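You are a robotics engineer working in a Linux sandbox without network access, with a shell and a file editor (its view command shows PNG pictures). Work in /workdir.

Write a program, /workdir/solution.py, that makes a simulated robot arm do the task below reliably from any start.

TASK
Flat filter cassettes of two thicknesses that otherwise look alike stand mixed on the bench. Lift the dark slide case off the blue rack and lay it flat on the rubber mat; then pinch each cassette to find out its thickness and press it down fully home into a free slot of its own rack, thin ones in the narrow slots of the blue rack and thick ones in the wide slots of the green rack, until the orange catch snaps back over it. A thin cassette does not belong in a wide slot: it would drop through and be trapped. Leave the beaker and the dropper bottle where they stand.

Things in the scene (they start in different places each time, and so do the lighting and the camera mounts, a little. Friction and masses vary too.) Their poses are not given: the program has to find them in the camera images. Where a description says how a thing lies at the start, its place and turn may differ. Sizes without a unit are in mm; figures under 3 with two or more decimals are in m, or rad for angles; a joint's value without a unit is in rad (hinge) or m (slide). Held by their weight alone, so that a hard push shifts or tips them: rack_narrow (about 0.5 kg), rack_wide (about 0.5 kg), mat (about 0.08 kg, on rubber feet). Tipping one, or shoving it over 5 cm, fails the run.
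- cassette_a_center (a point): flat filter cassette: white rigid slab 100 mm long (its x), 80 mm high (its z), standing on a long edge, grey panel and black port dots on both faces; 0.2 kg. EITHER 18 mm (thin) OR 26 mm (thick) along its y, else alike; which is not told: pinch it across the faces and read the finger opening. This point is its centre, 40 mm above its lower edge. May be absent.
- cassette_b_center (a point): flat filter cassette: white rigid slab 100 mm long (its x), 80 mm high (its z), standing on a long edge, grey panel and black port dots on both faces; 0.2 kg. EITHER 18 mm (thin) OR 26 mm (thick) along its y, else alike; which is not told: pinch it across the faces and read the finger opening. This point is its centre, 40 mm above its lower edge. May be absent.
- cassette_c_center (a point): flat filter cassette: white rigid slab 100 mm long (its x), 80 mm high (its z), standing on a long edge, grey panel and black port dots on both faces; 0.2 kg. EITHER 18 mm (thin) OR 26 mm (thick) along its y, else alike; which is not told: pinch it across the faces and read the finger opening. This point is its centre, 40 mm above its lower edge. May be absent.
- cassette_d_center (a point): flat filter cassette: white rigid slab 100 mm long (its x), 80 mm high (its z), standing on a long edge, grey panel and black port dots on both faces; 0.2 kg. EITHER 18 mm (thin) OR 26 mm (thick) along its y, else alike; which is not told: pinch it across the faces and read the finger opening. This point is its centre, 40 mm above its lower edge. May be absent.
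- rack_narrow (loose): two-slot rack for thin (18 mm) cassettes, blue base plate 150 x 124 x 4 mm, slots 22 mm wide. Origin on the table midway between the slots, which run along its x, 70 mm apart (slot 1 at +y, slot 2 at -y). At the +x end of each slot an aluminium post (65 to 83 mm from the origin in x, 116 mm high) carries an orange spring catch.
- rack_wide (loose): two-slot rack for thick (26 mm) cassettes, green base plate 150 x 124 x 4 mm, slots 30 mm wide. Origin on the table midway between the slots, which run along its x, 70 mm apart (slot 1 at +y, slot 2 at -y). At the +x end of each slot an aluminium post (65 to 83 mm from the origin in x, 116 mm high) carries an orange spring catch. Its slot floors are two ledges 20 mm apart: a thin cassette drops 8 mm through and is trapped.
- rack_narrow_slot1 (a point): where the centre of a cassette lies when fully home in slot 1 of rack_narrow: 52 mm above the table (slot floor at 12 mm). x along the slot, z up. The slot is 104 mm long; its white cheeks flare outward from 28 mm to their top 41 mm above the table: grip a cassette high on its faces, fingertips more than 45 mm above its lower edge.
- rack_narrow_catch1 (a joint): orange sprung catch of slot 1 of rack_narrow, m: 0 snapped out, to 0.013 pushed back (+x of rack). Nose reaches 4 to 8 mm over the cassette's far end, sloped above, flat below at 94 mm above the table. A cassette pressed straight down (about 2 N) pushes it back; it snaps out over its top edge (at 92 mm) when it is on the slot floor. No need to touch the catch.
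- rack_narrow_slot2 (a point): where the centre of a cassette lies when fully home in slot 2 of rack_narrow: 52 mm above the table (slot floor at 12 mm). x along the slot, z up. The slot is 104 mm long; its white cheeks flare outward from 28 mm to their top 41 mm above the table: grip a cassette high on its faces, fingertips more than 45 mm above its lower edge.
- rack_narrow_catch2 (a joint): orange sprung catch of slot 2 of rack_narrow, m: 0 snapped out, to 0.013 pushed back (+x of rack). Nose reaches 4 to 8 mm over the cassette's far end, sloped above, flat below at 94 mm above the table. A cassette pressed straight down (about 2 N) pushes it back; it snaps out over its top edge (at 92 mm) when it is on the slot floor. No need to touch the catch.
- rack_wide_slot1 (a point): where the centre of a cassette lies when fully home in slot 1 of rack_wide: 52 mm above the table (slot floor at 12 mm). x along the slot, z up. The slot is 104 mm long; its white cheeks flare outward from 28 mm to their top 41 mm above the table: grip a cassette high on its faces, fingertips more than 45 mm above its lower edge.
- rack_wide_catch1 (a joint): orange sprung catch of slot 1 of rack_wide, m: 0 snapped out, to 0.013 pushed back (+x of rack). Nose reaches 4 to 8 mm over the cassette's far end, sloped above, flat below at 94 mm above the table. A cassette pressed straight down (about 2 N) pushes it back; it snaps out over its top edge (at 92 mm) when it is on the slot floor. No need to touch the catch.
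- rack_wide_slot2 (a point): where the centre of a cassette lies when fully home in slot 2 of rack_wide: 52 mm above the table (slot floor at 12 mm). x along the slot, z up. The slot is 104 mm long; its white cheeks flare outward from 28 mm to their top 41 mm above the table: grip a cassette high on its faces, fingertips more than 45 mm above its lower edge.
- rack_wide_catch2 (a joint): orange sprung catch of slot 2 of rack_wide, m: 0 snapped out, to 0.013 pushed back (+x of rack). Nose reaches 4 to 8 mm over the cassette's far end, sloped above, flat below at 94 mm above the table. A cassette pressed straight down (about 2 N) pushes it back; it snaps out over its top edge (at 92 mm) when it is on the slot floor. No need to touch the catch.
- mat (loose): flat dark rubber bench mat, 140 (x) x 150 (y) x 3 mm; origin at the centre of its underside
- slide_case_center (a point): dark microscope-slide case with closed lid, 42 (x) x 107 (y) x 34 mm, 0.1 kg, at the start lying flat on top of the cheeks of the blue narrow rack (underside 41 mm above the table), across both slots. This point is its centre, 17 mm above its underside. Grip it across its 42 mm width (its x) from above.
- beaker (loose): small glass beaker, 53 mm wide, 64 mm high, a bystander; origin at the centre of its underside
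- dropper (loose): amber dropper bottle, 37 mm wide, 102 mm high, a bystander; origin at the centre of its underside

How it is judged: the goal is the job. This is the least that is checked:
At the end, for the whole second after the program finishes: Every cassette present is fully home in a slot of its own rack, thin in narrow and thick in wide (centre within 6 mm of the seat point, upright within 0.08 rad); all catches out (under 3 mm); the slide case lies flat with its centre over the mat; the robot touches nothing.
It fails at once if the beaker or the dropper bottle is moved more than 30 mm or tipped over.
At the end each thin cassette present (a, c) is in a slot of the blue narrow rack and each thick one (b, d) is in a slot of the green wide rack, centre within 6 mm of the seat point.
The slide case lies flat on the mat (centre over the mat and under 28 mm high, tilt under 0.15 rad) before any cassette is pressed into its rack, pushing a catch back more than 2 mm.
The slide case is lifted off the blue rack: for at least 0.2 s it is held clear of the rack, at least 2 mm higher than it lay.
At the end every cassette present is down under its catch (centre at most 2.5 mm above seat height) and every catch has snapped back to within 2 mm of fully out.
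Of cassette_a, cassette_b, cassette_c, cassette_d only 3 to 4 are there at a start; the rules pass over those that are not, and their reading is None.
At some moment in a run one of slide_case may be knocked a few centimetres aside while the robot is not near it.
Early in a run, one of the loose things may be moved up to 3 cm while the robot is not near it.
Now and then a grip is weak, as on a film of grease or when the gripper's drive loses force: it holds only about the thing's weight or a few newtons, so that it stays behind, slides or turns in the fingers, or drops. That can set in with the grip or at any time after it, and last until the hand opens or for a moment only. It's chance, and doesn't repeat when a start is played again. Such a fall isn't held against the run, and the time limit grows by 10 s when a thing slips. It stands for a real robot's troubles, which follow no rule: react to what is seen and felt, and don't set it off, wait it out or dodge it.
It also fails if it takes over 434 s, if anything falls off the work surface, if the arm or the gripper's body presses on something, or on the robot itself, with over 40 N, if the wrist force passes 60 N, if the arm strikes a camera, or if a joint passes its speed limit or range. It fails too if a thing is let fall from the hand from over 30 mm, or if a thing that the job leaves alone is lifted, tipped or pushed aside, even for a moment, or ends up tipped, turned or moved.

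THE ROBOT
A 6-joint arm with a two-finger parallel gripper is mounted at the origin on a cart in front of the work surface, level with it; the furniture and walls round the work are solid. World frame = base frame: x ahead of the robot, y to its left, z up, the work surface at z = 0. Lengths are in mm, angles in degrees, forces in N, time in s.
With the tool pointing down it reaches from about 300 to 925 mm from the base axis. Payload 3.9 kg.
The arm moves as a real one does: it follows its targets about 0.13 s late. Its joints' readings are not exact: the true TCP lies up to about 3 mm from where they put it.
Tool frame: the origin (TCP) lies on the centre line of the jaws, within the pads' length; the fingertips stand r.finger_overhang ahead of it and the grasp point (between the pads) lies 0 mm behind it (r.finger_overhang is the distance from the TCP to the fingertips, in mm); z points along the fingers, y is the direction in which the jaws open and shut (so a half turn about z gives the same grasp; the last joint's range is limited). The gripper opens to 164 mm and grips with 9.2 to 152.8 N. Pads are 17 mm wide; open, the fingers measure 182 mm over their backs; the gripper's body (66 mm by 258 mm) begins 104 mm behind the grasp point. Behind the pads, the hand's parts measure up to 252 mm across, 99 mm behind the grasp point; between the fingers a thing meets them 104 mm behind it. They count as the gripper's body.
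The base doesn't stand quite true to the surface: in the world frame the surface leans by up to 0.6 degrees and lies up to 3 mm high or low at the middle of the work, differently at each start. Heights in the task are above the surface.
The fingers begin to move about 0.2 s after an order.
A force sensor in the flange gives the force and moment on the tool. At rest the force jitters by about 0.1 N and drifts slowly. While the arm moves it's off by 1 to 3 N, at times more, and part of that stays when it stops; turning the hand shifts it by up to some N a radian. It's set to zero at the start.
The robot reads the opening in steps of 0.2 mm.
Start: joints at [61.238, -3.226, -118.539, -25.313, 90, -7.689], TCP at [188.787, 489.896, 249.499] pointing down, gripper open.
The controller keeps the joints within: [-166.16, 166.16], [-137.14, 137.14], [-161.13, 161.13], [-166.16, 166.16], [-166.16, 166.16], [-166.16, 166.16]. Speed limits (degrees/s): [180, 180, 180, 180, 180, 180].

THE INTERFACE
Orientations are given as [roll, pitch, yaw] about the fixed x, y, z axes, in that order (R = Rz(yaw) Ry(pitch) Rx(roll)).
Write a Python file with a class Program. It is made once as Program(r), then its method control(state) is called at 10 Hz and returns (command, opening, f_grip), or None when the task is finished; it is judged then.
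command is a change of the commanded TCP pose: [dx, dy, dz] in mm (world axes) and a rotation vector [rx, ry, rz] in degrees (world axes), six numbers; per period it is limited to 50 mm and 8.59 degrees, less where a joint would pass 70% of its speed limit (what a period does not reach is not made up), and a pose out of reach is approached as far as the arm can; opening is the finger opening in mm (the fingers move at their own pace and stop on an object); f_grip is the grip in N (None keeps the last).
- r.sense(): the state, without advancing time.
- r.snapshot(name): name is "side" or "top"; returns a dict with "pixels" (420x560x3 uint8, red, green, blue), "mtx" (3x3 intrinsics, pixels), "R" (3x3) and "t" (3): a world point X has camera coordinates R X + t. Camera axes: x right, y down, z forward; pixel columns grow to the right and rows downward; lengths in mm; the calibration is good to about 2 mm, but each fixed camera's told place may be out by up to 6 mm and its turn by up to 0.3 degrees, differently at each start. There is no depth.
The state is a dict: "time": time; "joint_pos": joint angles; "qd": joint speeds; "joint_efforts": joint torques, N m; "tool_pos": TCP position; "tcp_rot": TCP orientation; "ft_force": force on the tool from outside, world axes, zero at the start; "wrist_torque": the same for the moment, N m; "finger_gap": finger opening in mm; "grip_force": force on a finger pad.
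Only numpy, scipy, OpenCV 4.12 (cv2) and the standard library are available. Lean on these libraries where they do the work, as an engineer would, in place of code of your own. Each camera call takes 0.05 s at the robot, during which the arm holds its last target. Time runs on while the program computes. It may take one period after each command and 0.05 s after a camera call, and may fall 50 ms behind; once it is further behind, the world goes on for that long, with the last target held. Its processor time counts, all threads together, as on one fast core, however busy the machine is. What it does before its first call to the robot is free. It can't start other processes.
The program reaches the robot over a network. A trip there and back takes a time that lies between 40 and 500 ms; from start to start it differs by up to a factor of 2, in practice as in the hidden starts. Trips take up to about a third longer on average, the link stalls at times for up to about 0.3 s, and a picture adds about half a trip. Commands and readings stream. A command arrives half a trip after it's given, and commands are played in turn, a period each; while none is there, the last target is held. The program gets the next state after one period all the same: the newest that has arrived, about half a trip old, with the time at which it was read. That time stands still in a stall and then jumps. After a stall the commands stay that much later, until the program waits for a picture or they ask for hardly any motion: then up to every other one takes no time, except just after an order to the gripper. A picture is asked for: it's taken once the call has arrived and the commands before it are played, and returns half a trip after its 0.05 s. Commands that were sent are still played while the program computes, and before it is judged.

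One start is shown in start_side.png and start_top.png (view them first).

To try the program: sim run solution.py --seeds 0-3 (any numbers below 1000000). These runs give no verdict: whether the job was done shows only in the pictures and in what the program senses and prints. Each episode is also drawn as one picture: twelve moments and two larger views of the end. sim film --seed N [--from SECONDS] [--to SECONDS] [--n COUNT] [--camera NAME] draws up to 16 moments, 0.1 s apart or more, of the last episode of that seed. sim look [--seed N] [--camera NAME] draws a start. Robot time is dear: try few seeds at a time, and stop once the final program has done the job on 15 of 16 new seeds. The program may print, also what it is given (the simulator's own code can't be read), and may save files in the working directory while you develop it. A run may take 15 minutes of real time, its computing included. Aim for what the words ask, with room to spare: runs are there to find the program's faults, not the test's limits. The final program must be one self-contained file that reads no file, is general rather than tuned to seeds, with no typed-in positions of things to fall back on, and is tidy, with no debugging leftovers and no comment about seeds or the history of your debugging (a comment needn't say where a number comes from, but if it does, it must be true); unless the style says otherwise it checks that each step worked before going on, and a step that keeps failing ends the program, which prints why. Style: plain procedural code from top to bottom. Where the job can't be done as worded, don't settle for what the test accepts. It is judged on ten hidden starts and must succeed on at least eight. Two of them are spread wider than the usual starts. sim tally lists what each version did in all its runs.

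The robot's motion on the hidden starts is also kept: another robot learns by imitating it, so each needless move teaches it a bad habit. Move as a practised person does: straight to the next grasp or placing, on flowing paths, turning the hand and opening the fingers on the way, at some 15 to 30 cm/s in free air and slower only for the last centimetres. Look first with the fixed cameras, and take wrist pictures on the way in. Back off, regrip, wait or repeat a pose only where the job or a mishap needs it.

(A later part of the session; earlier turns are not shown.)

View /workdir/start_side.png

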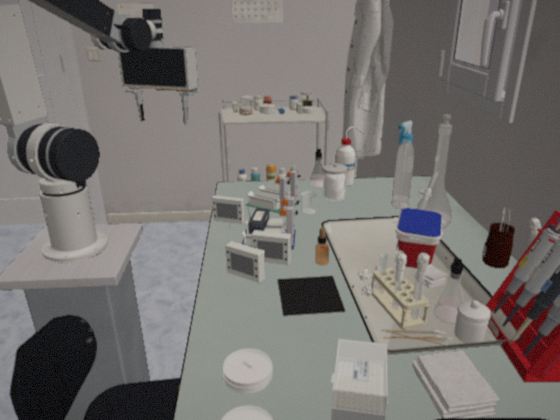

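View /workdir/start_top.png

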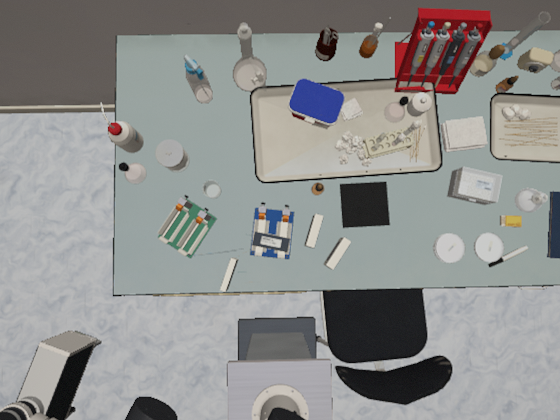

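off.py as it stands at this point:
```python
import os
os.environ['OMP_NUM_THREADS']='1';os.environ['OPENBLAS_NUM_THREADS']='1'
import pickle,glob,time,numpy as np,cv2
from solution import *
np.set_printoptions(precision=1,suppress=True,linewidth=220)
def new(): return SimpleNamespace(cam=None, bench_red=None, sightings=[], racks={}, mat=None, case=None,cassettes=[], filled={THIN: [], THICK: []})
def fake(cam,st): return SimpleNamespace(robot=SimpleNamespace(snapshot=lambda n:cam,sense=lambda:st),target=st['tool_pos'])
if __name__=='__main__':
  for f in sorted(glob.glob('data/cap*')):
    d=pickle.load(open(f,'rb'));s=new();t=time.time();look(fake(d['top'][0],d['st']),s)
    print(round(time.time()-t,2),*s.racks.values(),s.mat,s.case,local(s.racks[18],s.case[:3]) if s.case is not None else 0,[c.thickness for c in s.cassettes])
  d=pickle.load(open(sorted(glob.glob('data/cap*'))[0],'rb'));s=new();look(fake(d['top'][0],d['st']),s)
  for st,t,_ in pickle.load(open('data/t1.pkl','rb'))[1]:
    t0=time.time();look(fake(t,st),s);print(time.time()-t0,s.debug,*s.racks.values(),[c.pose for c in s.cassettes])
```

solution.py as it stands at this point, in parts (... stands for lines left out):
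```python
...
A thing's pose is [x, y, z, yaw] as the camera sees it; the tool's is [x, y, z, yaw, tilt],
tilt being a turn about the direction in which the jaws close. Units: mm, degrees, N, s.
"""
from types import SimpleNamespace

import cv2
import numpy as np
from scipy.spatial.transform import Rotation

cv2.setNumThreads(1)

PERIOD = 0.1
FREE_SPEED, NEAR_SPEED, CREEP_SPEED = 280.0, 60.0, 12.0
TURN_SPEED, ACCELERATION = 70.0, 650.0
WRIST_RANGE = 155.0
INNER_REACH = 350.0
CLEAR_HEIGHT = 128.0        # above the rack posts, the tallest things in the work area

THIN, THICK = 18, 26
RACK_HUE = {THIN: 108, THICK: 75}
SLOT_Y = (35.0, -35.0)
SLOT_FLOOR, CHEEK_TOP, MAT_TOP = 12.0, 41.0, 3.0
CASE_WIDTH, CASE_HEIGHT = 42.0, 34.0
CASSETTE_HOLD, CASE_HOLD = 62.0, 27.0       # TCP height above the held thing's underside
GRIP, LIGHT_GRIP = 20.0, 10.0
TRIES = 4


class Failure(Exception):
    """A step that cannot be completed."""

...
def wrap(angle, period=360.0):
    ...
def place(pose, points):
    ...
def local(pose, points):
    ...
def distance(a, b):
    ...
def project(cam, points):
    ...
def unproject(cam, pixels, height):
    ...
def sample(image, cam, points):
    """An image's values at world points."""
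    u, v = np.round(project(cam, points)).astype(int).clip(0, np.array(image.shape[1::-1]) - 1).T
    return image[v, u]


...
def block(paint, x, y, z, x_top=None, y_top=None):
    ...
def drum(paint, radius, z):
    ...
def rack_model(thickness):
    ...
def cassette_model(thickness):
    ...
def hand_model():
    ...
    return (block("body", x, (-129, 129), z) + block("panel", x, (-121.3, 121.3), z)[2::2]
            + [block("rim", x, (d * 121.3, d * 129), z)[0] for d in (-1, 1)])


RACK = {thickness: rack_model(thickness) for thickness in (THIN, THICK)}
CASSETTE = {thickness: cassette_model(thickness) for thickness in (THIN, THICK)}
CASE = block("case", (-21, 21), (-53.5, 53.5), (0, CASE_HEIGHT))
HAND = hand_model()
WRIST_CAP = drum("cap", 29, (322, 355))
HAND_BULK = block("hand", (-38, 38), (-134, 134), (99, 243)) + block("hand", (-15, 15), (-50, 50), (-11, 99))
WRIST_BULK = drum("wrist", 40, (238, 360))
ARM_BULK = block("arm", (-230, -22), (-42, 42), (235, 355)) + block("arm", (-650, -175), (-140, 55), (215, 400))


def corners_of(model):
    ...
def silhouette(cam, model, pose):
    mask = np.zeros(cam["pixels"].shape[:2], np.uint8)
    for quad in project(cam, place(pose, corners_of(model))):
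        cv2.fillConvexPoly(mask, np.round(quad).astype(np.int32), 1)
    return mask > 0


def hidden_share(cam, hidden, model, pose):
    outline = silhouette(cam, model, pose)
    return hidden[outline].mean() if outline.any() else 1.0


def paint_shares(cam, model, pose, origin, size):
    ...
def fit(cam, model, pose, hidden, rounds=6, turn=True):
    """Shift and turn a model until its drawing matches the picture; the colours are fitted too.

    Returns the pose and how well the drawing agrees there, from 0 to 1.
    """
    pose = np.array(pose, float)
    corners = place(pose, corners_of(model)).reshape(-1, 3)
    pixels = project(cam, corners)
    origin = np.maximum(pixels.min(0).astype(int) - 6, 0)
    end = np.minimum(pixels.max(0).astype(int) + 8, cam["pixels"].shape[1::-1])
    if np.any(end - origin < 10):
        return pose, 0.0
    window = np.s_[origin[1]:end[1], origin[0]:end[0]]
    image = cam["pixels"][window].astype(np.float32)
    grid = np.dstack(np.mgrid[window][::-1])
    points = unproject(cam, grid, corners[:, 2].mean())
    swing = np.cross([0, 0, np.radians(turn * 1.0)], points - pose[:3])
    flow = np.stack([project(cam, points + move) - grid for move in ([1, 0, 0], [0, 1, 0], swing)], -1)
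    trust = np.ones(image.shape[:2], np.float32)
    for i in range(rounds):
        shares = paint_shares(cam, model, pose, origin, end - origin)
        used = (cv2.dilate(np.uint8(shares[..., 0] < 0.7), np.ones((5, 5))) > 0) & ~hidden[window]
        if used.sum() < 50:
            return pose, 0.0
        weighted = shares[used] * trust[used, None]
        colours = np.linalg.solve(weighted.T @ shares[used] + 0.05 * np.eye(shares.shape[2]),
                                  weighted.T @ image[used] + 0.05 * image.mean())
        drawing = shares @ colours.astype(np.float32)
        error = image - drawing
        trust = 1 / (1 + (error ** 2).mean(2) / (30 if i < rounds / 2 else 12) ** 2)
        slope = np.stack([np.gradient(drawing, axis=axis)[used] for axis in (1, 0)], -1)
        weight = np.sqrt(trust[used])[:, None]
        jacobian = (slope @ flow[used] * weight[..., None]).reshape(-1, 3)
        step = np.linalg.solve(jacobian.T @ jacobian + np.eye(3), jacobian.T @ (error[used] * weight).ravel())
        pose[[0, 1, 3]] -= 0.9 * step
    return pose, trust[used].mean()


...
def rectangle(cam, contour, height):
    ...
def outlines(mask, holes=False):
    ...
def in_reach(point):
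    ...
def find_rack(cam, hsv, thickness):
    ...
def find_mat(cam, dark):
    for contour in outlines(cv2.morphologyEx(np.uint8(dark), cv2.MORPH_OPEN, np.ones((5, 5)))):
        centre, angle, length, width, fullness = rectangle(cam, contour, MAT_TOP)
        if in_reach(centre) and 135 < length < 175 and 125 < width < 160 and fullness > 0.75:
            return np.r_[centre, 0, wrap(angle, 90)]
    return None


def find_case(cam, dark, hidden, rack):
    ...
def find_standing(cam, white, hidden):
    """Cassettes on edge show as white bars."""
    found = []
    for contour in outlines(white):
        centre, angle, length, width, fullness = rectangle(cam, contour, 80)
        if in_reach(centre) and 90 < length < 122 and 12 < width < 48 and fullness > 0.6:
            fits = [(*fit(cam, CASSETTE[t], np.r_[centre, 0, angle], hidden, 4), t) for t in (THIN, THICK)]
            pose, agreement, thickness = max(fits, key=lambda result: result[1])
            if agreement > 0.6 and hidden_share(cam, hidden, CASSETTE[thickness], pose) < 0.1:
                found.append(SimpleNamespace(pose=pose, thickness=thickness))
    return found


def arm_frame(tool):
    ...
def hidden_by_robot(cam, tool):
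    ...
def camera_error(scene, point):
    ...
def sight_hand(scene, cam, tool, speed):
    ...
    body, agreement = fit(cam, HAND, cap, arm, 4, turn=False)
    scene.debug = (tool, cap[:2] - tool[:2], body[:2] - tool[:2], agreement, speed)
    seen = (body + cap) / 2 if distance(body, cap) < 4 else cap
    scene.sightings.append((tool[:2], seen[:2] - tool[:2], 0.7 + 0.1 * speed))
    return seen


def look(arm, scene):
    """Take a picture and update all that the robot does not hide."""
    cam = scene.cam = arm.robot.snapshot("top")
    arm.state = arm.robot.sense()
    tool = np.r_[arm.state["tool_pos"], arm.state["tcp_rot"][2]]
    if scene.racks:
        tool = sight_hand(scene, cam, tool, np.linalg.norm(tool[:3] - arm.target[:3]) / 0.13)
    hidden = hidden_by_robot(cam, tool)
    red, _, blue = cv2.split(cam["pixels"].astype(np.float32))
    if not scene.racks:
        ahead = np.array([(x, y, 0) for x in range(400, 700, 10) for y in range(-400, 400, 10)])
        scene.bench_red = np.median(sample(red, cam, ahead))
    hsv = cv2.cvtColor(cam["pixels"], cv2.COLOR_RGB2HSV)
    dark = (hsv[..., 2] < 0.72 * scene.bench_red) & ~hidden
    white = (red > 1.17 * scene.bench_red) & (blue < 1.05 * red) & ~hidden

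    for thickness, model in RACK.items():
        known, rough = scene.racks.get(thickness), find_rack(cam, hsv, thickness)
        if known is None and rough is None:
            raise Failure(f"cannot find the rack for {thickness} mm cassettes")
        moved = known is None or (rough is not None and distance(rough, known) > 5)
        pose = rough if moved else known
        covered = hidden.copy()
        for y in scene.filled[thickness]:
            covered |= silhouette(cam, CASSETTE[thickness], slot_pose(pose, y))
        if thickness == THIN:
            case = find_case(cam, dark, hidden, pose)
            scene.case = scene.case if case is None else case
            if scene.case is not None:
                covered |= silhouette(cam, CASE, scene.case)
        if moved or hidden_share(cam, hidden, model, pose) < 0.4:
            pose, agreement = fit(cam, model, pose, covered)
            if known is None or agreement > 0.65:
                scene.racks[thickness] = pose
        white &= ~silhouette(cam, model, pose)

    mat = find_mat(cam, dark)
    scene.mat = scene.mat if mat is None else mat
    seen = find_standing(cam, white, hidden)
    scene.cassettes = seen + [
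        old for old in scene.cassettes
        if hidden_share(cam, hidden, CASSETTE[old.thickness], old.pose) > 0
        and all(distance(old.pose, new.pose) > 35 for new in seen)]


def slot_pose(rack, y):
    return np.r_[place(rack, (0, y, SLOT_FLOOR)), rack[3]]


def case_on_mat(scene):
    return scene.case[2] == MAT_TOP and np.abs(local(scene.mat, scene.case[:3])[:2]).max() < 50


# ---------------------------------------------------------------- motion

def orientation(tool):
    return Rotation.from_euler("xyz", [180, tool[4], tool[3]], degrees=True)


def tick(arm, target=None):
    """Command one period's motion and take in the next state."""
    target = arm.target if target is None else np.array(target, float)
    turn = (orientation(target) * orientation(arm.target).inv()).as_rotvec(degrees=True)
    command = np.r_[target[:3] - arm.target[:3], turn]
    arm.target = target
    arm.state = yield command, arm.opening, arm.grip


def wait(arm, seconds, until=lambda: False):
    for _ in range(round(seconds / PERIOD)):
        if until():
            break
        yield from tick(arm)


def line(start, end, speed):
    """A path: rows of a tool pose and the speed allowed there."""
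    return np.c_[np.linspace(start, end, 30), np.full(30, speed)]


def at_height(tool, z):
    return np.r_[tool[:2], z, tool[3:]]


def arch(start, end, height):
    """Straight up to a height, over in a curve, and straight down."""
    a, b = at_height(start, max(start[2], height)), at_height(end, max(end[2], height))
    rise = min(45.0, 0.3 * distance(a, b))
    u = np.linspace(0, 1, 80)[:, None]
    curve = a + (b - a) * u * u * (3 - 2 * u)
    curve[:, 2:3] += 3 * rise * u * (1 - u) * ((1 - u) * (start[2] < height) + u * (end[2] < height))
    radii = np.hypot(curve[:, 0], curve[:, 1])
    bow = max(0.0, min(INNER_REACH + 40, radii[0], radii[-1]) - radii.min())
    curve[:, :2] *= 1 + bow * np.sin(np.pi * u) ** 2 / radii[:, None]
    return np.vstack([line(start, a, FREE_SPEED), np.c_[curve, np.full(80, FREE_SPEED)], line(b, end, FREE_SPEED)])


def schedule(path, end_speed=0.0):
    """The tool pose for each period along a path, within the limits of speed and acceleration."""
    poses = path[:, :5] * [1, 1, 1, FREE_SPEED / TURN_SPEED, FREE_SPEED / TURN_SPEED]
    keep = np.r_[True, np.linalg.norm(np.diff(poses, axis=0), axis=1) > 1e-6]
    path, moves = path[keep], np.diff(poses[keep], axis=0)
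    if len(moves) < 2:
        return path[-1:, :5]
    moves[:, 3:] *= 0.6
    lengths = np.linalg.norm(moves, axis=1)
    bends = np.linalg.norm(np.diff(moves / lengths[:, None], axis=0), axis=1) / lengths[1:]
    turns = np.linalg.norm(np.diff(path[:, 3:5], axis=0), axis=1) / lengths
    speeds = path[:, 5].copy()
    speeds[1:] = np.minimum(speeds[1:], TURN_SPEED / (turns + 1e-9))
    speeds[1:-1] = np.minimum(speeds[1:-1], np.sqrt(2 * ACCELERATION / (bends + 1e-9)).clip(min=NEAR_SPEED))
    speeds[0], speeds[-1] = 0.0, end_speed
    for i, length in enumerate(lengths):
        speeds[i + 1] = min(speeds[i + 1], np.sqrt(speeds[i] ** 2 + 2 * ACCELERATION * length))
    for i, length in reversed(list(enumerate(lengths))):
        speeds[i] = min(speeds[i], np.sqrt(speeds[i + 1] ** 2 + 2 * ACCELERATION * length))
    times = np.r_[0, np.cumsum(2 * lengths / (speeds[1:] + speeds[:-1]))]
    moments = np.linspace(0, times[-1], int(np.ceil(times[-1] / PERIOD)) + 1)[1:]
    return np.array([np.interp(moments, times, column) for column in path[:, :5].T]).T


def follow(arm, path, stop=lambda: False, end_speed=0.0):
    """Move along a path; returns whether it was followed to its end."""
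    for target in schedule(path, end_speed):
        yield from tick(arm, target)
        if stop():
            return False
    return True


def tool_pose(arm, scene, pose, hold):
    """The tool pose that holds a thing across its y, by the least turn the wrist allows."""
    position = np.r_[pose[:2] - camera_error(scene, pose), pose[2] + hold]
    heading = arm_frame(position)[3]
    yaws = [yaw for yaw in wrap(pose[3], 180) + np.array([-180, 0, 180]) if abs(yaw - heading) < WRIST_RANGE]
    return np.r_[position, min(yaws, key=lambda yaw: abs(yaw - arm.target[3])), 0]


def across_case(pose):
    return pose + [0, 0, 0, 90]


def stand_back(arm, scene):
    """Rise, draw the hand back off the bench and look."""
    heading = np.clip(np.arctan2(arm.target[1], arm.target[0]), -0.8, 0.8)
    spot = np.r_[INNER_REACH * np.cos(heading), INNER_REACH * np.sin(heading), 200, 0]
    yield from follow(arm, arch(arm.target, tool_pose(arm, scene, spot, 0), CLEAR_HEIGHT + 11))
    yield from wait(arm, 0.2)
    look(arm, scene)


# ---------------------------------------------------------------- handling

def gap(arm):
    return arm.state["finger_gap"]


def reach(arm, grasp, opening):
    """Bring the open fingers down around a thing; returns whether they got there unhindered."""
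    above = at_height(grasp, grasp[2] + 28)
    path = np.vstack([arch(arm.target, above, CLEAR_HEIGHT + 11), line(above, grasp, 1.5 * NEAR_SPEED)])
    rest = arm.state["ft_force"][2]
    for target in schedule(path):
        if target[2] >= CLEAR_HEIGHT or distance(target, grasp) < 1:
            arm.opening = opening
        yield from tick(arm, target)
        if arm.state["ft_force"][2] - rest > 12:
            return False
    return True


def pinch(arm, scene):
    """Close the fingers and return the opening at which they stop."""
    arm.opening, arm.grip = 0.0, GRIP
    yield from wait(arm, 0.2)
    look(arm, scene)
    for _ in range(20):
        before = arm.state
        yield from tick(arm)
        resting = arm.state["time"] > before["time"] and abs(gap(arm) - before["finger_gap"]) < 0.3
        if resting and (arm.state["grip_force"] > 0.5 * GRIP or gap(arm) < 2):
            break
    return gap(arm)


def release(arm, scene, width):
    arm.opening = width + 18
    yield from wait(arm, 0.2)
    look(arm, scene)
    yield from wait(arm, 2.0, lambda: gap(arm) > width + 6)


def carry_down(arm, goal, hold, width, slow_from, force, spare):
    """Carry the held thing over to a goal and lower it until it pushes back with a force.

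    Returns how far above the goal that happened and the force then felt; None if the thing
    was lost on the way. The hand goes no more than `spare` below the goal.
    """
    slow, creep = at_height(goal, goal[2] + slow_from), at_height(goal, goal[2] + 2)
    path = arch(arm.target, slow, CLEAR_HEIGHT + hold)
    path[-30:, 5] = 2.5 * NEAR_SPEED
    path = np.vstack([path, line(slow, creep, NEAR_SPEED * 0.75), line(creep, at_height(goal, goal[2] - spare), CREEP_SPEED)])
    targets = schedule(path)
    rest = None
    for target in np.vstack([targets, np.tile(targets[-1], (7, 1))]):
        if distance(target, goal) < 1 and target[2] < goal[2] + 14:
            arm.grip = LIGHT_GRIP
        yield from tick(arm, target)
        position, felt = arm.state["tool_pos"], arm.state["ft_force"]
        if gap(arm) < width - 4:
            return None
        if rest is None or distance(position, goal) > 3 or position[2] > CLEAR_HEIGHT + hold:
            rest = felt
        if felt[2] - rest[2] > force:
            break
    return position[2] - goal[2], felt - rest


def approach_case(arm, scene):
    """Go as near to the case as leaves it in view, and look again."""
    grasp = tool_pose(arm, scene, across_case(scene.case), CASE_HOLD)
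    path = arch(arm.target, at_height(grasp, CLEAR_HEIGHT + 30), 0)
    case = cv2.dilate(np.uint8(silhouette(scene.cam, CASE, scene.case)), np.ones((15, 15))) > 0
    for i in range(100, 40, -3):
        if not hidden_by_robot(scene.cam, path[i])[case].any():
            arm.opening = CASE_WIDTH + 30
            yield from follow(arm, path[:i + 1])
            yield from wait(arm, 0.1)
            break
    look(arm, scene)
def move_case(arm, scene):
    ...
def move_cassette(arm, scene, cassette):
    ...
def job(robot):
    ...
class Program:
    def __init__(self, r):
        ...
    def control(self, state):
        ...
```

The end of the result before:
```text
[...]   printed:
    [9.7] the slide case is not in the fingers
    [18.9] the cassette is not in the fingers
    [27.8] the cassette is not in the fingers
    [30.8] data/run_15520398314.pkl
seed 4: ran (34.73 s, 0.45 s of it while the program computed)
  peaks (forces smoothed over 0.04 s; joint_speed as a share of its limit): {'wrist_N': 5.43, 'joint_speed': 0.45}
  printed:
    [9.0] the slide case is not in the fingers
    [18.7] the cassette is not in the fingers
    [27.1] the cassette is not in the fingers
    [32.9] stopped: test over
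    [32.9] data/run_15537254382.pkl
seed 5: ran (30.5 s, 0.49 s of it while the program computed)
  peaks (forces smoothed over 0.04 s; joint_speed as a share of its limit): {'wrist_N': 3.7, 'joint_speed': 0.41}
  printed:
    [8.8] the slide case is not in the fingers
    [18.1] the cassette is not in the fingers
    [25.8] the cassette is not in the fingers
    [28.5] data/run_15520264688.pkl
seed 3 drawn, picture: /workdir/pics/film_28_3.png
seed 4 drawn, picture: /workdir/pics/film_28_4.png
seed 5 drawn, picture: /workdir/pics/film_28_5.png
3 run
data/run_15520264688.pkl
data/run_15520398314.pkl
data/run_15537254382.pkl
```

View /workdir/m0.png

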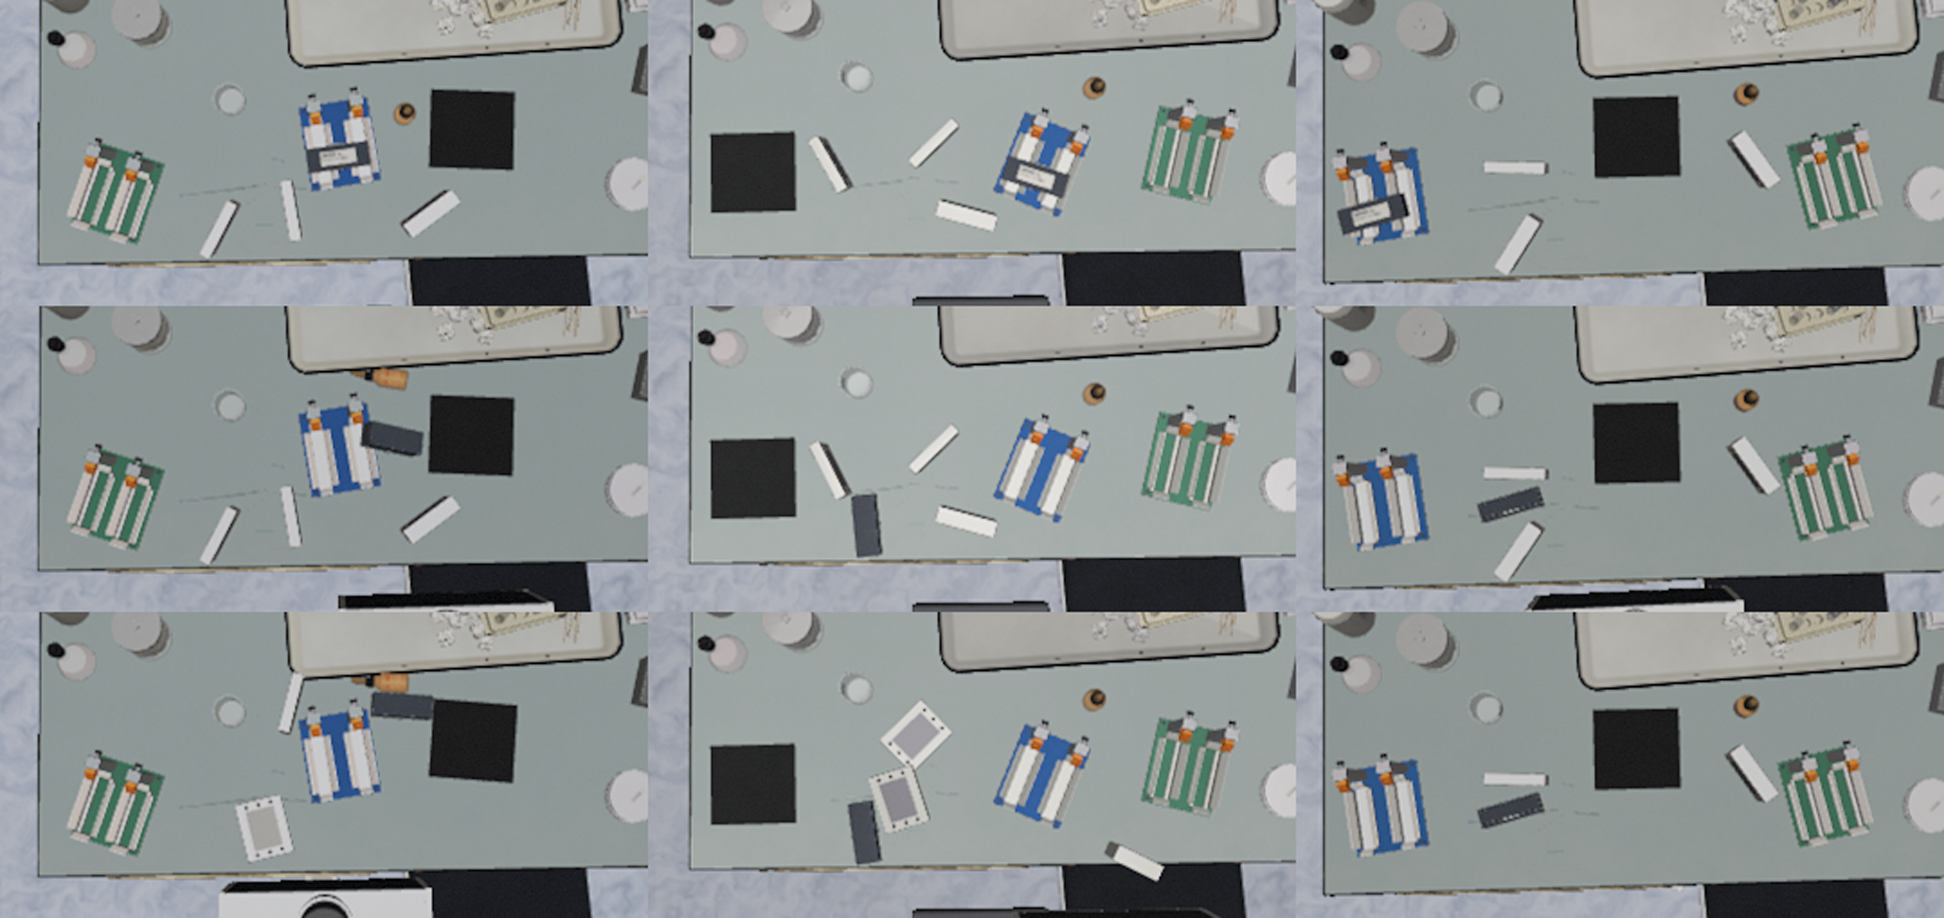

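```bash
cd /workdir; cp solution.py v1.py; python3 - <<'E'
s=open('solution.py').read()
def sub(a,b):
    global s
    assert s.count(a)==1,a
    s=s.replace(a,b)
sub('from scipy.spatial.transform','from scipy.optimize import linprog\nfrom scipy.spatial.transform')
sub('''CLEAR_HEIGHT = 128.0        # above the rack posts, the tallest things in the work area
''','''HEADROOM, ELBOW_ROOM = 18.0, 15.0           # kept above and beside things when passing them
CLUTTER_HEIGHT = 115.0                      # assumed of all that is seen but not recognised

CELL = 4.0
MAP_ORIGIN = np.array([200.0, -700.0])
MAP_POINTS = np.dstack([*(np.mgrid[:190, :350] * CELL + MAP_ORIGIN[:, None, None]), np.zeros((190, 350))])
''')
sub('280.0, 60.0, 12.0','260.0, 60.0, 10.0')
sub('GRIP, LIGHT_GRIP = 20.0, 10.0','GRIP, LIGHT_GRIP = 20.0, 12.0              # the light grip slides before a press gets too hard')
sub('''    u, v = np.round(project(cam, points)).astype(int).clip(0, np.array(image.shape[1::-1]) - 1).T
    return image[v, u]''','''    pixels = np.round(project(cam, points)).astype(int).clip(0, np.array(image.shape[1::-1]) - 1)
    return image[pixels[..., 1], pixels[..., 0]]''')
sub('''def hidden_share(''','''def grown(mask, pixels):
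    return cv2.dilate(np.uint8(mask), np.ones((2 * pixels + 1, 2 * pixels + 1))) > 0


def hidden_share(''')
sub('(cv2.dilate(np.uint8(shares[..., 0] < 0.7), np.ones((5, 5))) > 0)','grown(shares[..., 0] < 0.7, 2)')
sub('135 < length < 175 and 125 < width < 160','135 < length < 162 and 125 < width < 153')
sub('SimpleNamespace(pose=pose, thickness=thickness)','SimpleNamespace(pose=pose, thickness=thickness, model=CASSETTE[thickness])')
i=s.index('def look(arm, scene):')
s=s[:i]+'''def slot_pose(rack, y):
    return np.r_[place(rack, (0, y, SLOT_FLOOR)), rack[3]]


def nose_line(rack, y):
    """Points along a filled slot, from the cassette's top to within its catch."""
    return place(rack, [(x, y, 94 + max(0, 2 * (x - 45))) for x in np.arange(36, 58, 0.5)])


def catch_travel(cam, rack, y):
    """How far a catch stands back, from where the cassette's white turns into its orange."""
    pixels = project(cam, nose_line(rack, y)).astype(np.float32)[None]
    red, _, blue = cv2.remap(cam["pixels"], pixels, None, cv2.INTER_LINEAR)[0].astype(float).T
    orange = (red - blue) / (red + blue + 1) > 0.25
    return 36 + 0.5 * np.argmax(np.r_[orange, True]) - 45


def update_racks(scene, cam, hsv, dark, hidden):
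    """Locate the racks and the slide case, and check the catches of the filled slots."""
    for thickness, model in RACK.items():
        known, rough = scene.racks.get(thickness), find_rack(cam, hsv, thickness)
        if known is None and rough is None:
            raise Failure(f"cannot find the rack for {thickness} mm cassettes")
        moved = known is None or (rough is not None and distance(rough, known) > 5)
        pose = rough if moved else known
        covered = hidden.copy()
        for y in scene.slots[thickness]:
            covered |= silhouette(cam, CASSETTE[thickness], slot_pose(pose, y))
        if thickness == THIN:
            case = find_case(cam, dark, hidden, pose)
            scene.case = scene.case if case is None else case
        if scene.case is not None:
            covered |= silhouette(cam, CASE, scene.case)
        if not moved and hidden_share(cam, hidden, model, pose) > 0.4:
            continue
        pose, agreement = fit(cam, model, pose, covered)
        if known is None or agreement > 0.65:
            scene.racks[thickness] = pose
            for y in scene.slots[thickness]:
                if not sample(hidden, cam, nose_line(pose, y)).any():
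                    scene.slots[thickness][y] = "home" if catch_travel(cam, pose, y) < 2.5 else "proud"


def things(scene):
    """Model and pose of all that is known to be on the bench."""
    known = [(RACK[thickness], pose) for thickness, pose in scene.racks.items()]
    known += [(CASSETTE[thickness], slot_pose(pose, y))
              for thickness, pose in scene.racks.items() for y in scene.slots[thickness]]
    known += [(cassette.model, cassette.pose) for cassette in scene.cassettes]
    return known + [(model, pose) for model, pose in ((CASE, scene.case), (MAT, scene.mat)) if pose is not None]


def update_clutter(scene, cam, hidden):
    """Map the bench, and whatever else stands on it."""
    ratio = cam["pixels"] / scene.bench_colour
    plain = (np.abs(ratio[..., 0] - 1) < 0.1) & (np.abs(ratio[..., 2] - ratio[..., 0]) < 0.06)
    if scene.bench is None:
        patches = outlines(cv2.morphologyEx(np.uint8(sample(plain, cam, MAP_POINTS)), cv2.MORPH_OPEN, np.ones((5, 5))))
        hull = cv2.convexHull(max(patches, key=cv2.contourArea))
        scene.bench = ~grown(cv2.fillConvexPoly(np.zeros(scene.clutter.shape, np.uint8), hull, 1) == 0, 2)
    known = np.any([silhouette(cam, model, pose) for model, pose in things(scene)], 0)
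    other = cv2.morphologyEx(np.uint8(~plain & ~grown(known, 2)), cv2.MORPH_OPEN, np.ones((4, 4))) > 0
    in_view = ~sample(grown(hidden, 4), cam, MAP_POINTS)
    scene.clutter[in_view] = (sample(grown(other, 2), cam, MAP_POINTS) & scene.bench)[in_view]


def look(arm, scene):
    """Take a picture and update all that the robot does not hide."""
    cam = scene.cam = arm.robot.snapshot("top")
    arm.state = arm.robot.sense()
    tool = np.r_[arm.state["tool_pos"], arm.state["tcp_rot"][2]]
    if scene.bench_colour is None:
        ahead = np.array([(x, y, 0) for x in range(400, 700, 10) for y in range(-400, 400, 10)])
        scene.bench_colour = np.median(sample(cam["pixels"], cam, ahead), 0).astype(np.float32)
    else:
        tool = sight_hand(scene, cam, tool, np.linalg.norm(tool[:3] - arm.target[:3]) / 0.13)
    hidden = hidden_by_robot(cam, tool)
    red, _, blue = cv2.split(cam["pixels"].astype(np.float32))
    hsv = cv2.cvtColor(cam["pixels"], cv2.COLOR_RGB2HSV)
    dark = (hsv[..., 2] < 0.72 * scene.bench_colour[0]) & ~hidden
    white = (red > 1.17 * scene.bench_colour[0]) & (blue < 1.05 * red) & ~hidden

    update_racks(scene, cam, hsv, dark, hidden)
    mat = find_mat(cam, dark)
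    scene.mat = scene.mat if mat is None else mat
    for thickness, pose in scene.racks.items():
        white &= ~silhouette(cam, RACK[thickness], pose)
        for y in scene.slots[thickness]:
            white &= ~silhouette(cam, CASSETTE[thickness], slot_pose(pose, y))
    seen = find_standing(cam, white, hidden)
    unseen = [old for old in scene.cassettes if hidden_share(cam, hidden, old.model, old.pose) > 0
              and all(distance(old.pose, new.pose) > 35 for new in seen)]
    scene.cassettes = seen + unseen
    for i, cassette in enumerate(scene.cassettes):
        cassette.in_view = i < len(seen)
    update_clutter(scene, cam, hidden)


def height_map(scene):
    """The height of what stands in or close beside each cell of the map."""
    heights = np.float32(scene.clutter * CLUTTER_HEIGHT)
    quads = np.concatenate([place(pose, corners_of(model)) for model, pose in things(scene)])
    drawn = np.zeros_like(heights)
    for quad in quads[np.argsort(quads[..., 2].max(1))]:
        cells = np.round((quad[:, :2] - MAP_ORIGIN) / CELL).astype(np.int32)
        cv2.fillConvexPoly(drawn, cells[:, ::-1].copy(), float(quad[:, 2].max()))
    size = 2 * round(ELBOW_ROOM / CELL) + 1
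    return cv2.dilate(np.maximum(heights, drawn), cv2.getStructuringElement(cv2.MORPH_ELLIPSE, (size, size)))


def map_values(grid, points):
    cells = np.round((points[..., :2] - MAP_ORIGIN) / CELL).astype(int).clip(0, np.array(grid.shape) - 1)
    return grid[cells[..., 0], cells[..., 1]]


def case_on_mat(scene):
    return scene.case[2] == MAT_TOP and np.abs(local(scene.mat, scene.case[:3])[:2]).max() < 60


# ---------------------------------------------------------------- motion

def orientation(tool):
    return Rotation.from_euler("xyz", [180, tool[4], tool[3]], degrees=True)


def tick(arm, target=None):
    """Command one period's motion and take in the next state."""
    target = arm.target if target is None else np.array(target, float)
    turn = (orientation(target) * orientation(arm.target).inv()).as_rotvec(degrees=True)
    command = np.r_[target[:3] - arm.target[:3], turn]
    arm.target = target
    arm.state = yield command, arm.opening, arm.grip


def wait(arm, seconds, until=lambda: False):
    for _ in range(round(seconds / PERIOD)):
        if until():
            break
        yield from tick(arm)


def line(start, end, speed):
    """A path: rows of a tool pose and the speed allowed there."""
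    return np.c_[np.linspace(start, end, 30), np.full(30, speed)]


def raised(tool, height):
    return tool + [0, 0, height, 0, 0]


def fingers(opening):
    """Half length, half width and depth below the TCP of the empty fingers."""
    return 12.0, opening / 2 + 12, 11.0


def arch(scene, start, end, load, landing_speed=FREE_SPEED):
    """Up, over and down in one curve, no higher than the load needs to clear what is below it."""
    u = np.linspace(0, 1, 80)[:, None]
    bezier = np.hstack([(1 - u) ** 3, 3 * u * (1 - u) ** 2, 3 * u ** 2 * (1 - u), u ** 3])
    curve = bezier @ np.array([start, start, end, end])
    radii = np.hypot(curve[:, 0], curve[:, 1])
    bow = max(0.0, min(INNER_REACH + 40, radii[0], radii[-1]) - radii.min())
    curve[:, :2] *= 1 + bow * np.sin(np.pi * u) ** 2 / radii[:, None]

    half_x, half_y, depth = load
    underside = [(x, y, 0) for x in np.linspace(-half_x, half_x, 7) for y in np.linspace(-half_y, half_y, 7)]
    swept = np.array([place(pose, underside) for pose in curve])[..., :2] + camera_error(scene, curve[40])
    needed = map_values(height_map(scene), swept).max(1) + HEADROOM + depth
    rise = min(30.0, 0.25 * distance(start, end))
    leaves_low, lands_low = start[2] < needed.max(), end[2] < needed.max()
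    slopes = [[1, -1, 0, 0], [0, 0, -1, 1], [-1, 1, 0, 0], [0, 0, 1, -1]]
    limits = [-rise * leaves_low, -rise * lands_low, 4 * rise, 4 * rise]
    heights = linprog(np.ones(4), np.vstack([-bezier, slopes]), np.r_[-needed, limits],
                      bounds=[(start[2], None), (0, None), (0, None), (end[2], None)]).x
    curve[:, 2] = bezier @ heights
    return np.vstack([line(start, curve[0], FREE_SPEED), np.c_[curve, np.full(80, FREE_SPEED)],
                      line(curve[-1], end, landing_speed)])


'''+s[s.index('def schedule('):s.index('def follow(')].replace('(path, end_speed=0.0)','(path)').replace('speeds[0], speeds[-1] = 0.0, end_speed','speeds[[0, -1]] = 0.0')+'''def follow(arm, path):
    for target in schedule(path):
        yield from tick(arm, target)


'''+s[s.index('def tool_pose('):s.index('def stand_back(')]+'''def shows(scene, tool, points):
    """Whether the camera would see some points with the tool at a pose."""
    return not sample(grown(hidden_by_robot(scene.cam, tool), 4), scene.cam, points).any()


def surroundings(pose, radius):
    angles = np.radians(np.arange(0, 360, 20))
    return np.vstack([pose[:3], pose[:3] + np.c_[radius * np.cos(angles), radius * np.sin(angles), 0 * angles]])


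def stand_back(arm, scene, points=None):
    """Rise and draw the hand back until some points are in view, or right off the bench; then look."""
    heading = np.clip(np.arctan2(arm.target[1], arm.target[0]), -0.8, 0.8)
    spot = tool_pose(arm, scene, np.r_[INNER_REACH * np.cos(heading), INNER_REACH * np.sin(heading), 0, 0], 190)
    if points is not None:
        nearer = np.linspace(np.r_[arm.target[:2], 150, arm.target[3], 0], spot, 9)[1:]
        spot = next((tool for tool in nearer if shows(scene, tool, points)), spot)
    yield from follow(arm, arch(scene, arm.target, spot, fingers(arm.opening)))
    yield from wait(arm, 0.2)
    look(arm, scene)


# ---------------------------------------------------------------- handling

def gap(arm):
    return arm.state["finger_gap"]


def reach(arm, scene, grasp, opening):
    """Bring the open fingers down around a thing; returns whether they got there unhindered."""
    above = raised(grasp, 20)
    start, rest = arm.target, arm.state["ft_force"][2]
    path = arch(scene, start, above, fingers(max(opening, arm.opening)))
    for target in schedule(np.vstack([path, line(above, grasp, 1.5 * NEAR_SPEED)])):
        if distance(target, start) > 3 or distance(target, grasp) < 3:
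            arm.opening = opening
        yield from tick(arm, target)
        if arm.state["ft_force"][2] - rest > 12:
            print("the fingers met something on the way down")
            return False
    return True


def close(arm):
    """Wait until the closing fingers have come to rest."""
    still = 0
    for _ in range(25):
        before = arm.state
        yield from tick(arm)
        stopped = abs(gap(arm) - before["finger_gap"]) < 0.5 and (before["grip_force"] > 1 or gap(arm) < 2)
        still = still + arm.state["time"] - before["time"] if stopped else 0
        if still > 0.12:
            return


def open_fingers(arm, width):
    arm.opening = width + 18
    yield from wait(arm, 2.0, lambda: gap(arm) > width + 6)


def pinch(arm, scene):
    """Close the fingers, afresh if the grip is weak, and return the opening at which they stop."""
    for attempt in range(TRIES):
        arm.opening, arm.grip = 0.0, GRIP
        if attempt == 0:
            yield from wait(arm, 0.2)
            look(arm, scene)
        yield from close(arm)
        width = gap(arm)
        if arm.state["grip_force"] > 0.8 * GRIP or width < 2 or attempt == TRIES - 1:
            return width
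        print("the grip is weak: gripping again")
        yield from open_fingers(arm, width)


def release(arm, scene, width):
    arm.opening = width + 18
    yield from wait(arm, 0.2)
    look(arm, scene)
    yield from open_fingers(arm, width)


def lower(arm, path, goal, width, force, spare):
    """Follow a path that ends above a goal, and creep on down until the held thing pushes back.

    Returns the height above the goal at which it did, or -inf if it has not by `spare` below
    the goal; None if the thing was lost on the way.
    """
    creep = raised(goal, 3)
    targets = schedule(np.vstack([path, line(path[-1, :5], creep, 0.75 * NEAR_SPEED),
                                  line(creep, raised(goal, -spare), CREEP_SPEED)]))
    readings = []
    for target in np.vstack([targets, np.tile(targets[-1], (8, 1))]):
        if distance(target, goal) < 1 and target[2] < goal[2] + 10:
            arm.grip = LIGHT_GRIP
        yield from tick(arm, target)
        position, push = arm.state["tool_pos"], arm.state["ft_force"][2]
        if gap(arm) < width - 4:
            return None
        if distance(position, goal) < 10 and readings and push - np.median(readings[-12:]) > force:
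            return position[2] - goal[2]
        readings.append(push)
    return -np.inf


def recover_view(arm, scene, origin):
    """After a thing has left the fingers: look where it was lifted, or over the whole bench."""
    stayed = distance(arm.state["tool_pos"], origin) < 40
    arm.opening = max(arm.opening, 44.0)
    yield from stand_back(arm, scene, surroundings(origin, 75) if stayed else None)


def approach_case(arm, scene):
    """Go as near to the case as leaves it in view, and look again."""
    grasp = tool_pose(arm, scene, across_case(scene.case), CASE_HOLD)
    path = arch(scene, arm.target, raised(grasp, 80), fingers(arm.opening))
    around = surroundings(scene.case + [0, 0, CASE_HEIGHT, 0], 60)
    for i in range(100, 40, -3):
        if shows(scene, path[i], around):
            arm.opening = CASE_WIDTH + 30
            yield from follow(arm, path[:i + 1])
            yield from wait(arm, 0.1)
            break
    look(arm, scene)


def move_case(arm, scene):
    """Lay the slide case on the middle of the mat; returns whether that worked."""
    origin = scene.case
    grasp = tool_pose(arm, scene, across_case(origin), CASE_HOLD)
    if (yield from reach(arm, scene, grasp, CASE_WIDTH + 30)):
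        width = yield from pinch(arm, scene)
        scene.case = None
        if abs(width - CASE_WIDTH) < 3:
            spot = np.r_[scene.mat[:2], MAT_TOP, scene.mat[3]]
            goal = tool_pose(arm, scene, across_case(spot), CASE_HOLD)
            path = arch(scene, arm.target, raised(goal, 14), (53.5, 21, CASE_HOLD), 2 * NEAR_SPEED)
            height = yield from lower(arm, path, goal, width, 5.0, 9)
            print("case", width, height)
            if height is not None:
                scene.case = spot
                yield from release(arm, scene, width)
                return True
        print("the slide case is not in the fingers")
        arm.opening = CASE_WIDTH + 30
    yield from recover_view(arm, scene, origin)
    return False


def press_again(arm, scene, thickness, y):
    """Take a fresh grip on a cassette that is in its slot, and press; returns whether it stopped firmly."""
    goal = tool_pose(arm, scene, slot_pose(scene.racks[thickness], y), CASSETTE_HOLD)
    grasp = raised(goal, 12)
    if distance(arm.target, goal) < 10:
        yield from follow(arm, line(arm.target, grasp, NEAR_SPEED))
    elif not (yield from reach(arm, scene, grasp, thickness + 18)):
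        return False
    width = yield from pinch(arm, scene)
    height = None
    if abs(width - thickness) < 3:
        height = yield from lower(arm, line(grasp, grasp, NEAR_SPEED), raised(goal, 9), width, 9.0, 24)
    scene.slots[thickness][y] = "pressed"
    if width < 2:
        del scene.slots[thickness][y]
    yield from release(arm, scene, thickness)
    return height is not None and height > -np.inf


def move_cassette(arm, scene, cassette):
    """Pinch a cassette and press it into a free slot of its rack; returns whether that worked."""
    grasp = tool_pose(arm, scene, cassette.pose, CASSETTE_HOLD)
    if not (yield from reach(arm, scene, grasp, cassette.thickness + 20)):
        yield from recover_view(arm, scene, cassette.pose)
        return False
    width = yield from pinch(arm, scene)
    scene.cassettes = [other for other in scene.cassettes if distance(other.pose, cassette.pose) > 15]
    thickness = THIN if width < (THIN + THICK) / 2 else THICK
    height = None
    if abs(width - thickness) < 3:
        free = [y for y in SLOT_Y if y not in scene.slots[thickness]]
        if not free:
            raise Failure(f"no free slot for a {thickness} mm cassette")
        rack = scene.racks[thickness]
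        y = min(free, key=lambda y: distance(slot_pose(rack, y), arm.target))
        goal = tool_pose(arm, scene, slot_pose(rack, y), CASSETTE_HOLD)
        load = (50, thickness / 2 + 9, CASSETTE_HOLD)
        path = arch(scene, arm.target, raised(goal, 34), load, 2.5 * NEAR_SPEED)
        height = yield from lower(arm, path, goal, width, 9.0, 9)
        print("cassette", cassette.thickness, width, height)
    if height is None:
        print("the cassette is not in the fingers")
        yield from recover_view(arm, scene, cassette.pose)
        return False
    if height > 25:
        print("the cassette has missed the slot: setting it back")
        slid = arm.state["tool_pos"][2] - arm.target[2]
        path = arch(scene, arm.target, raised(grasp, 30), load, 2 * NEAR_SPEED)
        yield from lower(arm, path, grasp, width, 5.0, min(slid + 9, 40))
        scene.cassettes.append(cassette)
        yield from release(arm, scene, width)
        yield from stand_back(arm, scene)
        return False
    scene.slots[thickness][y] = "pressed"
    yield from release(arm, scene, width)
    if not -9 < height < 9 and scene.slots[thickness][y] != "home":
        print("the cassette did not stop at the slot floor: pressing again")
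        return (yield from press_again(arm, scene, thickness, y))
    return True


# ---------------------------------------------------------------- the job

def slots_in(scene, condition):
    return [(thickness, y) for thickness, slots in scene.slots.items() for y in slots if slots[y] == condition]


def job(robot):
    state = yield
    arm = SimpleNamespace(robot=robot, state=state, opening=state["finger_gap"], grip=GRIP,
                          target=np.r_[state["tool_pos"], state["tcp_rot"][2], 0])
    scene = SimpleNamespace(cam=None, sightings=[], bench_colour=None, bench=None,
                            clutter=np.zeros(MAP_POINTS.shape[:2], bool), racks={}, mat=None, case=None,
                            cassettes=[], slots={THIN: {}, THICK: {}})
    look(arm, scene)
    if scene.mat is None or scene.case is None:
        raise Failure("cannot find the mat and the slide case")
    count = max(3, len(scene.cassettes))
    yield from approach_case(arm, scene)

    mishaps = 0
    while mishaps < MISHAP_LIMIT:
        if scene.case is None:
            yield from stand_back(arm, scene)
            if scene.case is None:
                raise Failure("cannot find the slide case")
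        if not case_on_mat(scene):
            worked = yield from move_case(arm, scene)
        elif slots_in(scene, "proud"):
            print("a catch has not snapped out: pressing again")
            yield from press_again(arm, scene, *slots_in(scene, "proud")[0])
            worked = False
        elif scene.cassettes:
            nearest = min(scene.cassettes, key=lambda c: (not c.in_view, distance(c.pose, arm.target)))
            worked = yield from move_cassette(arm, scene, nearest)
        elif slots_in(scene, "pressed"):
            racks = [surroundings(scene.racks[t] + [0, 0, CHEEK_TOP, 0], 60) for t, _ in slots_in(scene, "pressed")]
            yield from stand_back(arm, scene, np.vstack(racks))
            worked = not slots_in(scene, "pressed")
        elif len(slots_in(scene, "home")) < count:
            yield from stand_back(arm, scene)
            if not scene.cassettes:
                raise Failure("a cassette is lost")
            worked = False
        else:
            if arm.target[2] < 140:
                yield from follow(arm, line(arm.target, raised(arm.target, 140 - arm.target[2]), FREE_SPEED))
            print("done: all cassettes are home")
            return
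        mishaps += not worked
    raise Failure("too many steps went wrong")


'''+s[s.index('class Program'):]
sub('TRIES = 4','TRIES, MISHAP_LIMIT = 3, 12')
sub('HAND = hand_model()','MAT = block("mat", (-70, 70), (-75, 75), (0, MAT_TOP))\nHAND = hand_model()')
sub('''        for y in scene.slots[thickness]:
            covered |=''','''        for y in scene.slots[thickness]:
            covered |=''')
open('solution.py','w').write(s)
E
sed -i 's/^def new.*/def new(): return SimpleNamespace(cam=None, sightings=[], bench_colour=None, bench=None,clutter=np.zeros(MAP_POINTS.shape[:2], bool), racks={}, mat=None, case=None,cassettes=[], slots={THIN: {}, THICK: {}})/' off.py
cat > hm.py <<'E'
from off import *
ims=[]
for f in sorted(glob.glob('data/cap*')):
    d=pickle.load(open(f,'rb'));s=new();t=time.time();look(fake(d['top'][0],d['st']),s);t1=time.time()
    h=height_map(s);ims.append(np.dstack([h*2,h*2,h*2+~s.bench*100]).clip(0,255)[::-1,::-1].astype(np.uint8))
    c=s.cassettes.pop();a=np.r_[c.pose[:2],62,wrap(c.pose[3],180),0];r=slot_pose(s.racks[c.thickness],35);t2=time.time()
    p=arch(s,a,np.r_[r[:2],108,r[3],0],(50,20,62));T=schedule(p);print('%.2f %.3f'%(t1-t,time.time()-t2),(T[:,2]-62).round().astype(int))
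cv2.imwrite('m0.png',np.vstack([np.hstack(ims[i*5:i*5+5]) for i in range(4)]))
for r in ('7827','6206','6930'):
    l=pickle.load(open(glob.glob('data/run*%s.pkl'%r)[0],'rb'))['looks'][-1];s=new();s.slots={k:{y:'p' for y in v} for k,v in l['scene']['filled'].items()};look(fake(l['cam'],l['st']),s)
    print([catch_travel(s.cam,s.racks[t],y) for t in s.slots for y in s.slots[t]],[local(s.racks[t],l['scene']['racks'][t][:3]) for t in s.slots])
E
python3 hm.py
```

View /workdir/m0.png

```text
0.15 0.011 [  3  13  26  41  59  77  93 109 124 137 145 146 137 121  98  75  59  49  46]
0.14 0.011 [  3  12  28  47  66  81  92 102 110 118 124 130 135 139 142 142 139 130 116  95  74  58  49  46]
0.13 0.013 [  3  13  29  51  71  86  99 114 127 137 142 142 133 118  97  75  59  49  46]
0.15 0.011 [  3  12  26  41  60  79  97 114 129 143 151 150 139 120  96  74  58  49  46]
0.12 0.011 [  3  13  21  28  36  45  53  60  67  74  81  87  93  99 105 110 116 121 126 130 135 139 142 144 146 145 141 132 118  97  75  59  49  46]
0.12 0.011 [  3  12  27  46  67  89 109 129 147 161 167 161 144 121  95  74  58  49  46]
0.13 0.011 [  3  13  29  51  74  91 101 109 117 124 130 134 138 142 144 146 146 144 140 132 118  97  75  59  49  46]
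0.15 0.012 [  3  12  27  42  52  65  79  92 104 115 124 133 140 143 141 132 115  94  73  58  49  46]
0.14 0.013 [  3  12  22  30  39  49  59  68  76  84  91  99 106 113 119 125 131 136 139 140 137 130 116  96  74  58  49  46]
0.17 0.015 [  3  13  23  35  48  62  75  88 100 111 121 131 140 147 150 148 138 121  97  75  59  49  46]
0.15 0.012 [  3  12  25  38  51  62  71  80  88  95 102 109 115 121 126 131 136 139 142 144 143 139 130 115  95  73  58  49  46]
0.14 0.012 [  3  12  28  49  70  86  99 110 118 126 132 136 140 144 146 147 147 146 143 138 130 116  95  74  58  49  46]
0.12 0.011 [  3  12  22  29  37  47  55  64  71  79  86  93 100 106 112 118 124 129 134 139 143 146 147 147 142 133 118  96  74  59  49  46]
0.12 0.012 [  3  12  28  49  67  79  85  90  95 100 104 108 112 115 118 121 123 126 128 131 133 135 137 138 140 141 142 143 144 144 143 141 137 129 116  95  74  58  49  46]
0.13 0.012 [  3  12  28  43  52  59  66  74  82  88  95 101 106 112 117 121 126 130 134 137 140 141 141 137 129 115  95  74  58  49  46]
0.13 0.010 [  3  12  27  47  69  89 107 121 132 141 147 151 150 143 132 116  93  73  58  49  46]
0.11 0.010 [  3  12  24  38  55  71  87 101 115 128 139 145 144 135 118  95  74  58  49  46]
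0.12 0.010 [  3  12  28  49  74  96 114 127 137 144 149 152 153 153 150 146 140 130 116  95  74  58  49  46]
0.11 0.010 [  3  12  28  49  68  81  91 102 112 121 128 135 140 143 143 140 131 116  95  74  58  49  46]
0.11 0.013 [  3  12  24  38  54  70  85  99 113 125 135 140 140 131 116  94  73  58  49  46]
[np.float64(0.5), np.float64(0.5), np.float64(1.5), np.float64(1.5)] [array([-1.2, -0.4,  0. ]), array([-0.9, -0.1,  0. ])]
[np.float64(0.0), np.float64(1.5), np.float64(1.5)] [array([-1.3,  0.1,  0. ]), array([-1.2, -0. ,  0. ])]
[np.float64(0.0), np.float64(-0.5), np.float64(0.5), np.float64(1.0)] [array([-1.4,  0.8,  0. ]), array([-1.4,  0.3,  0. ])]
```

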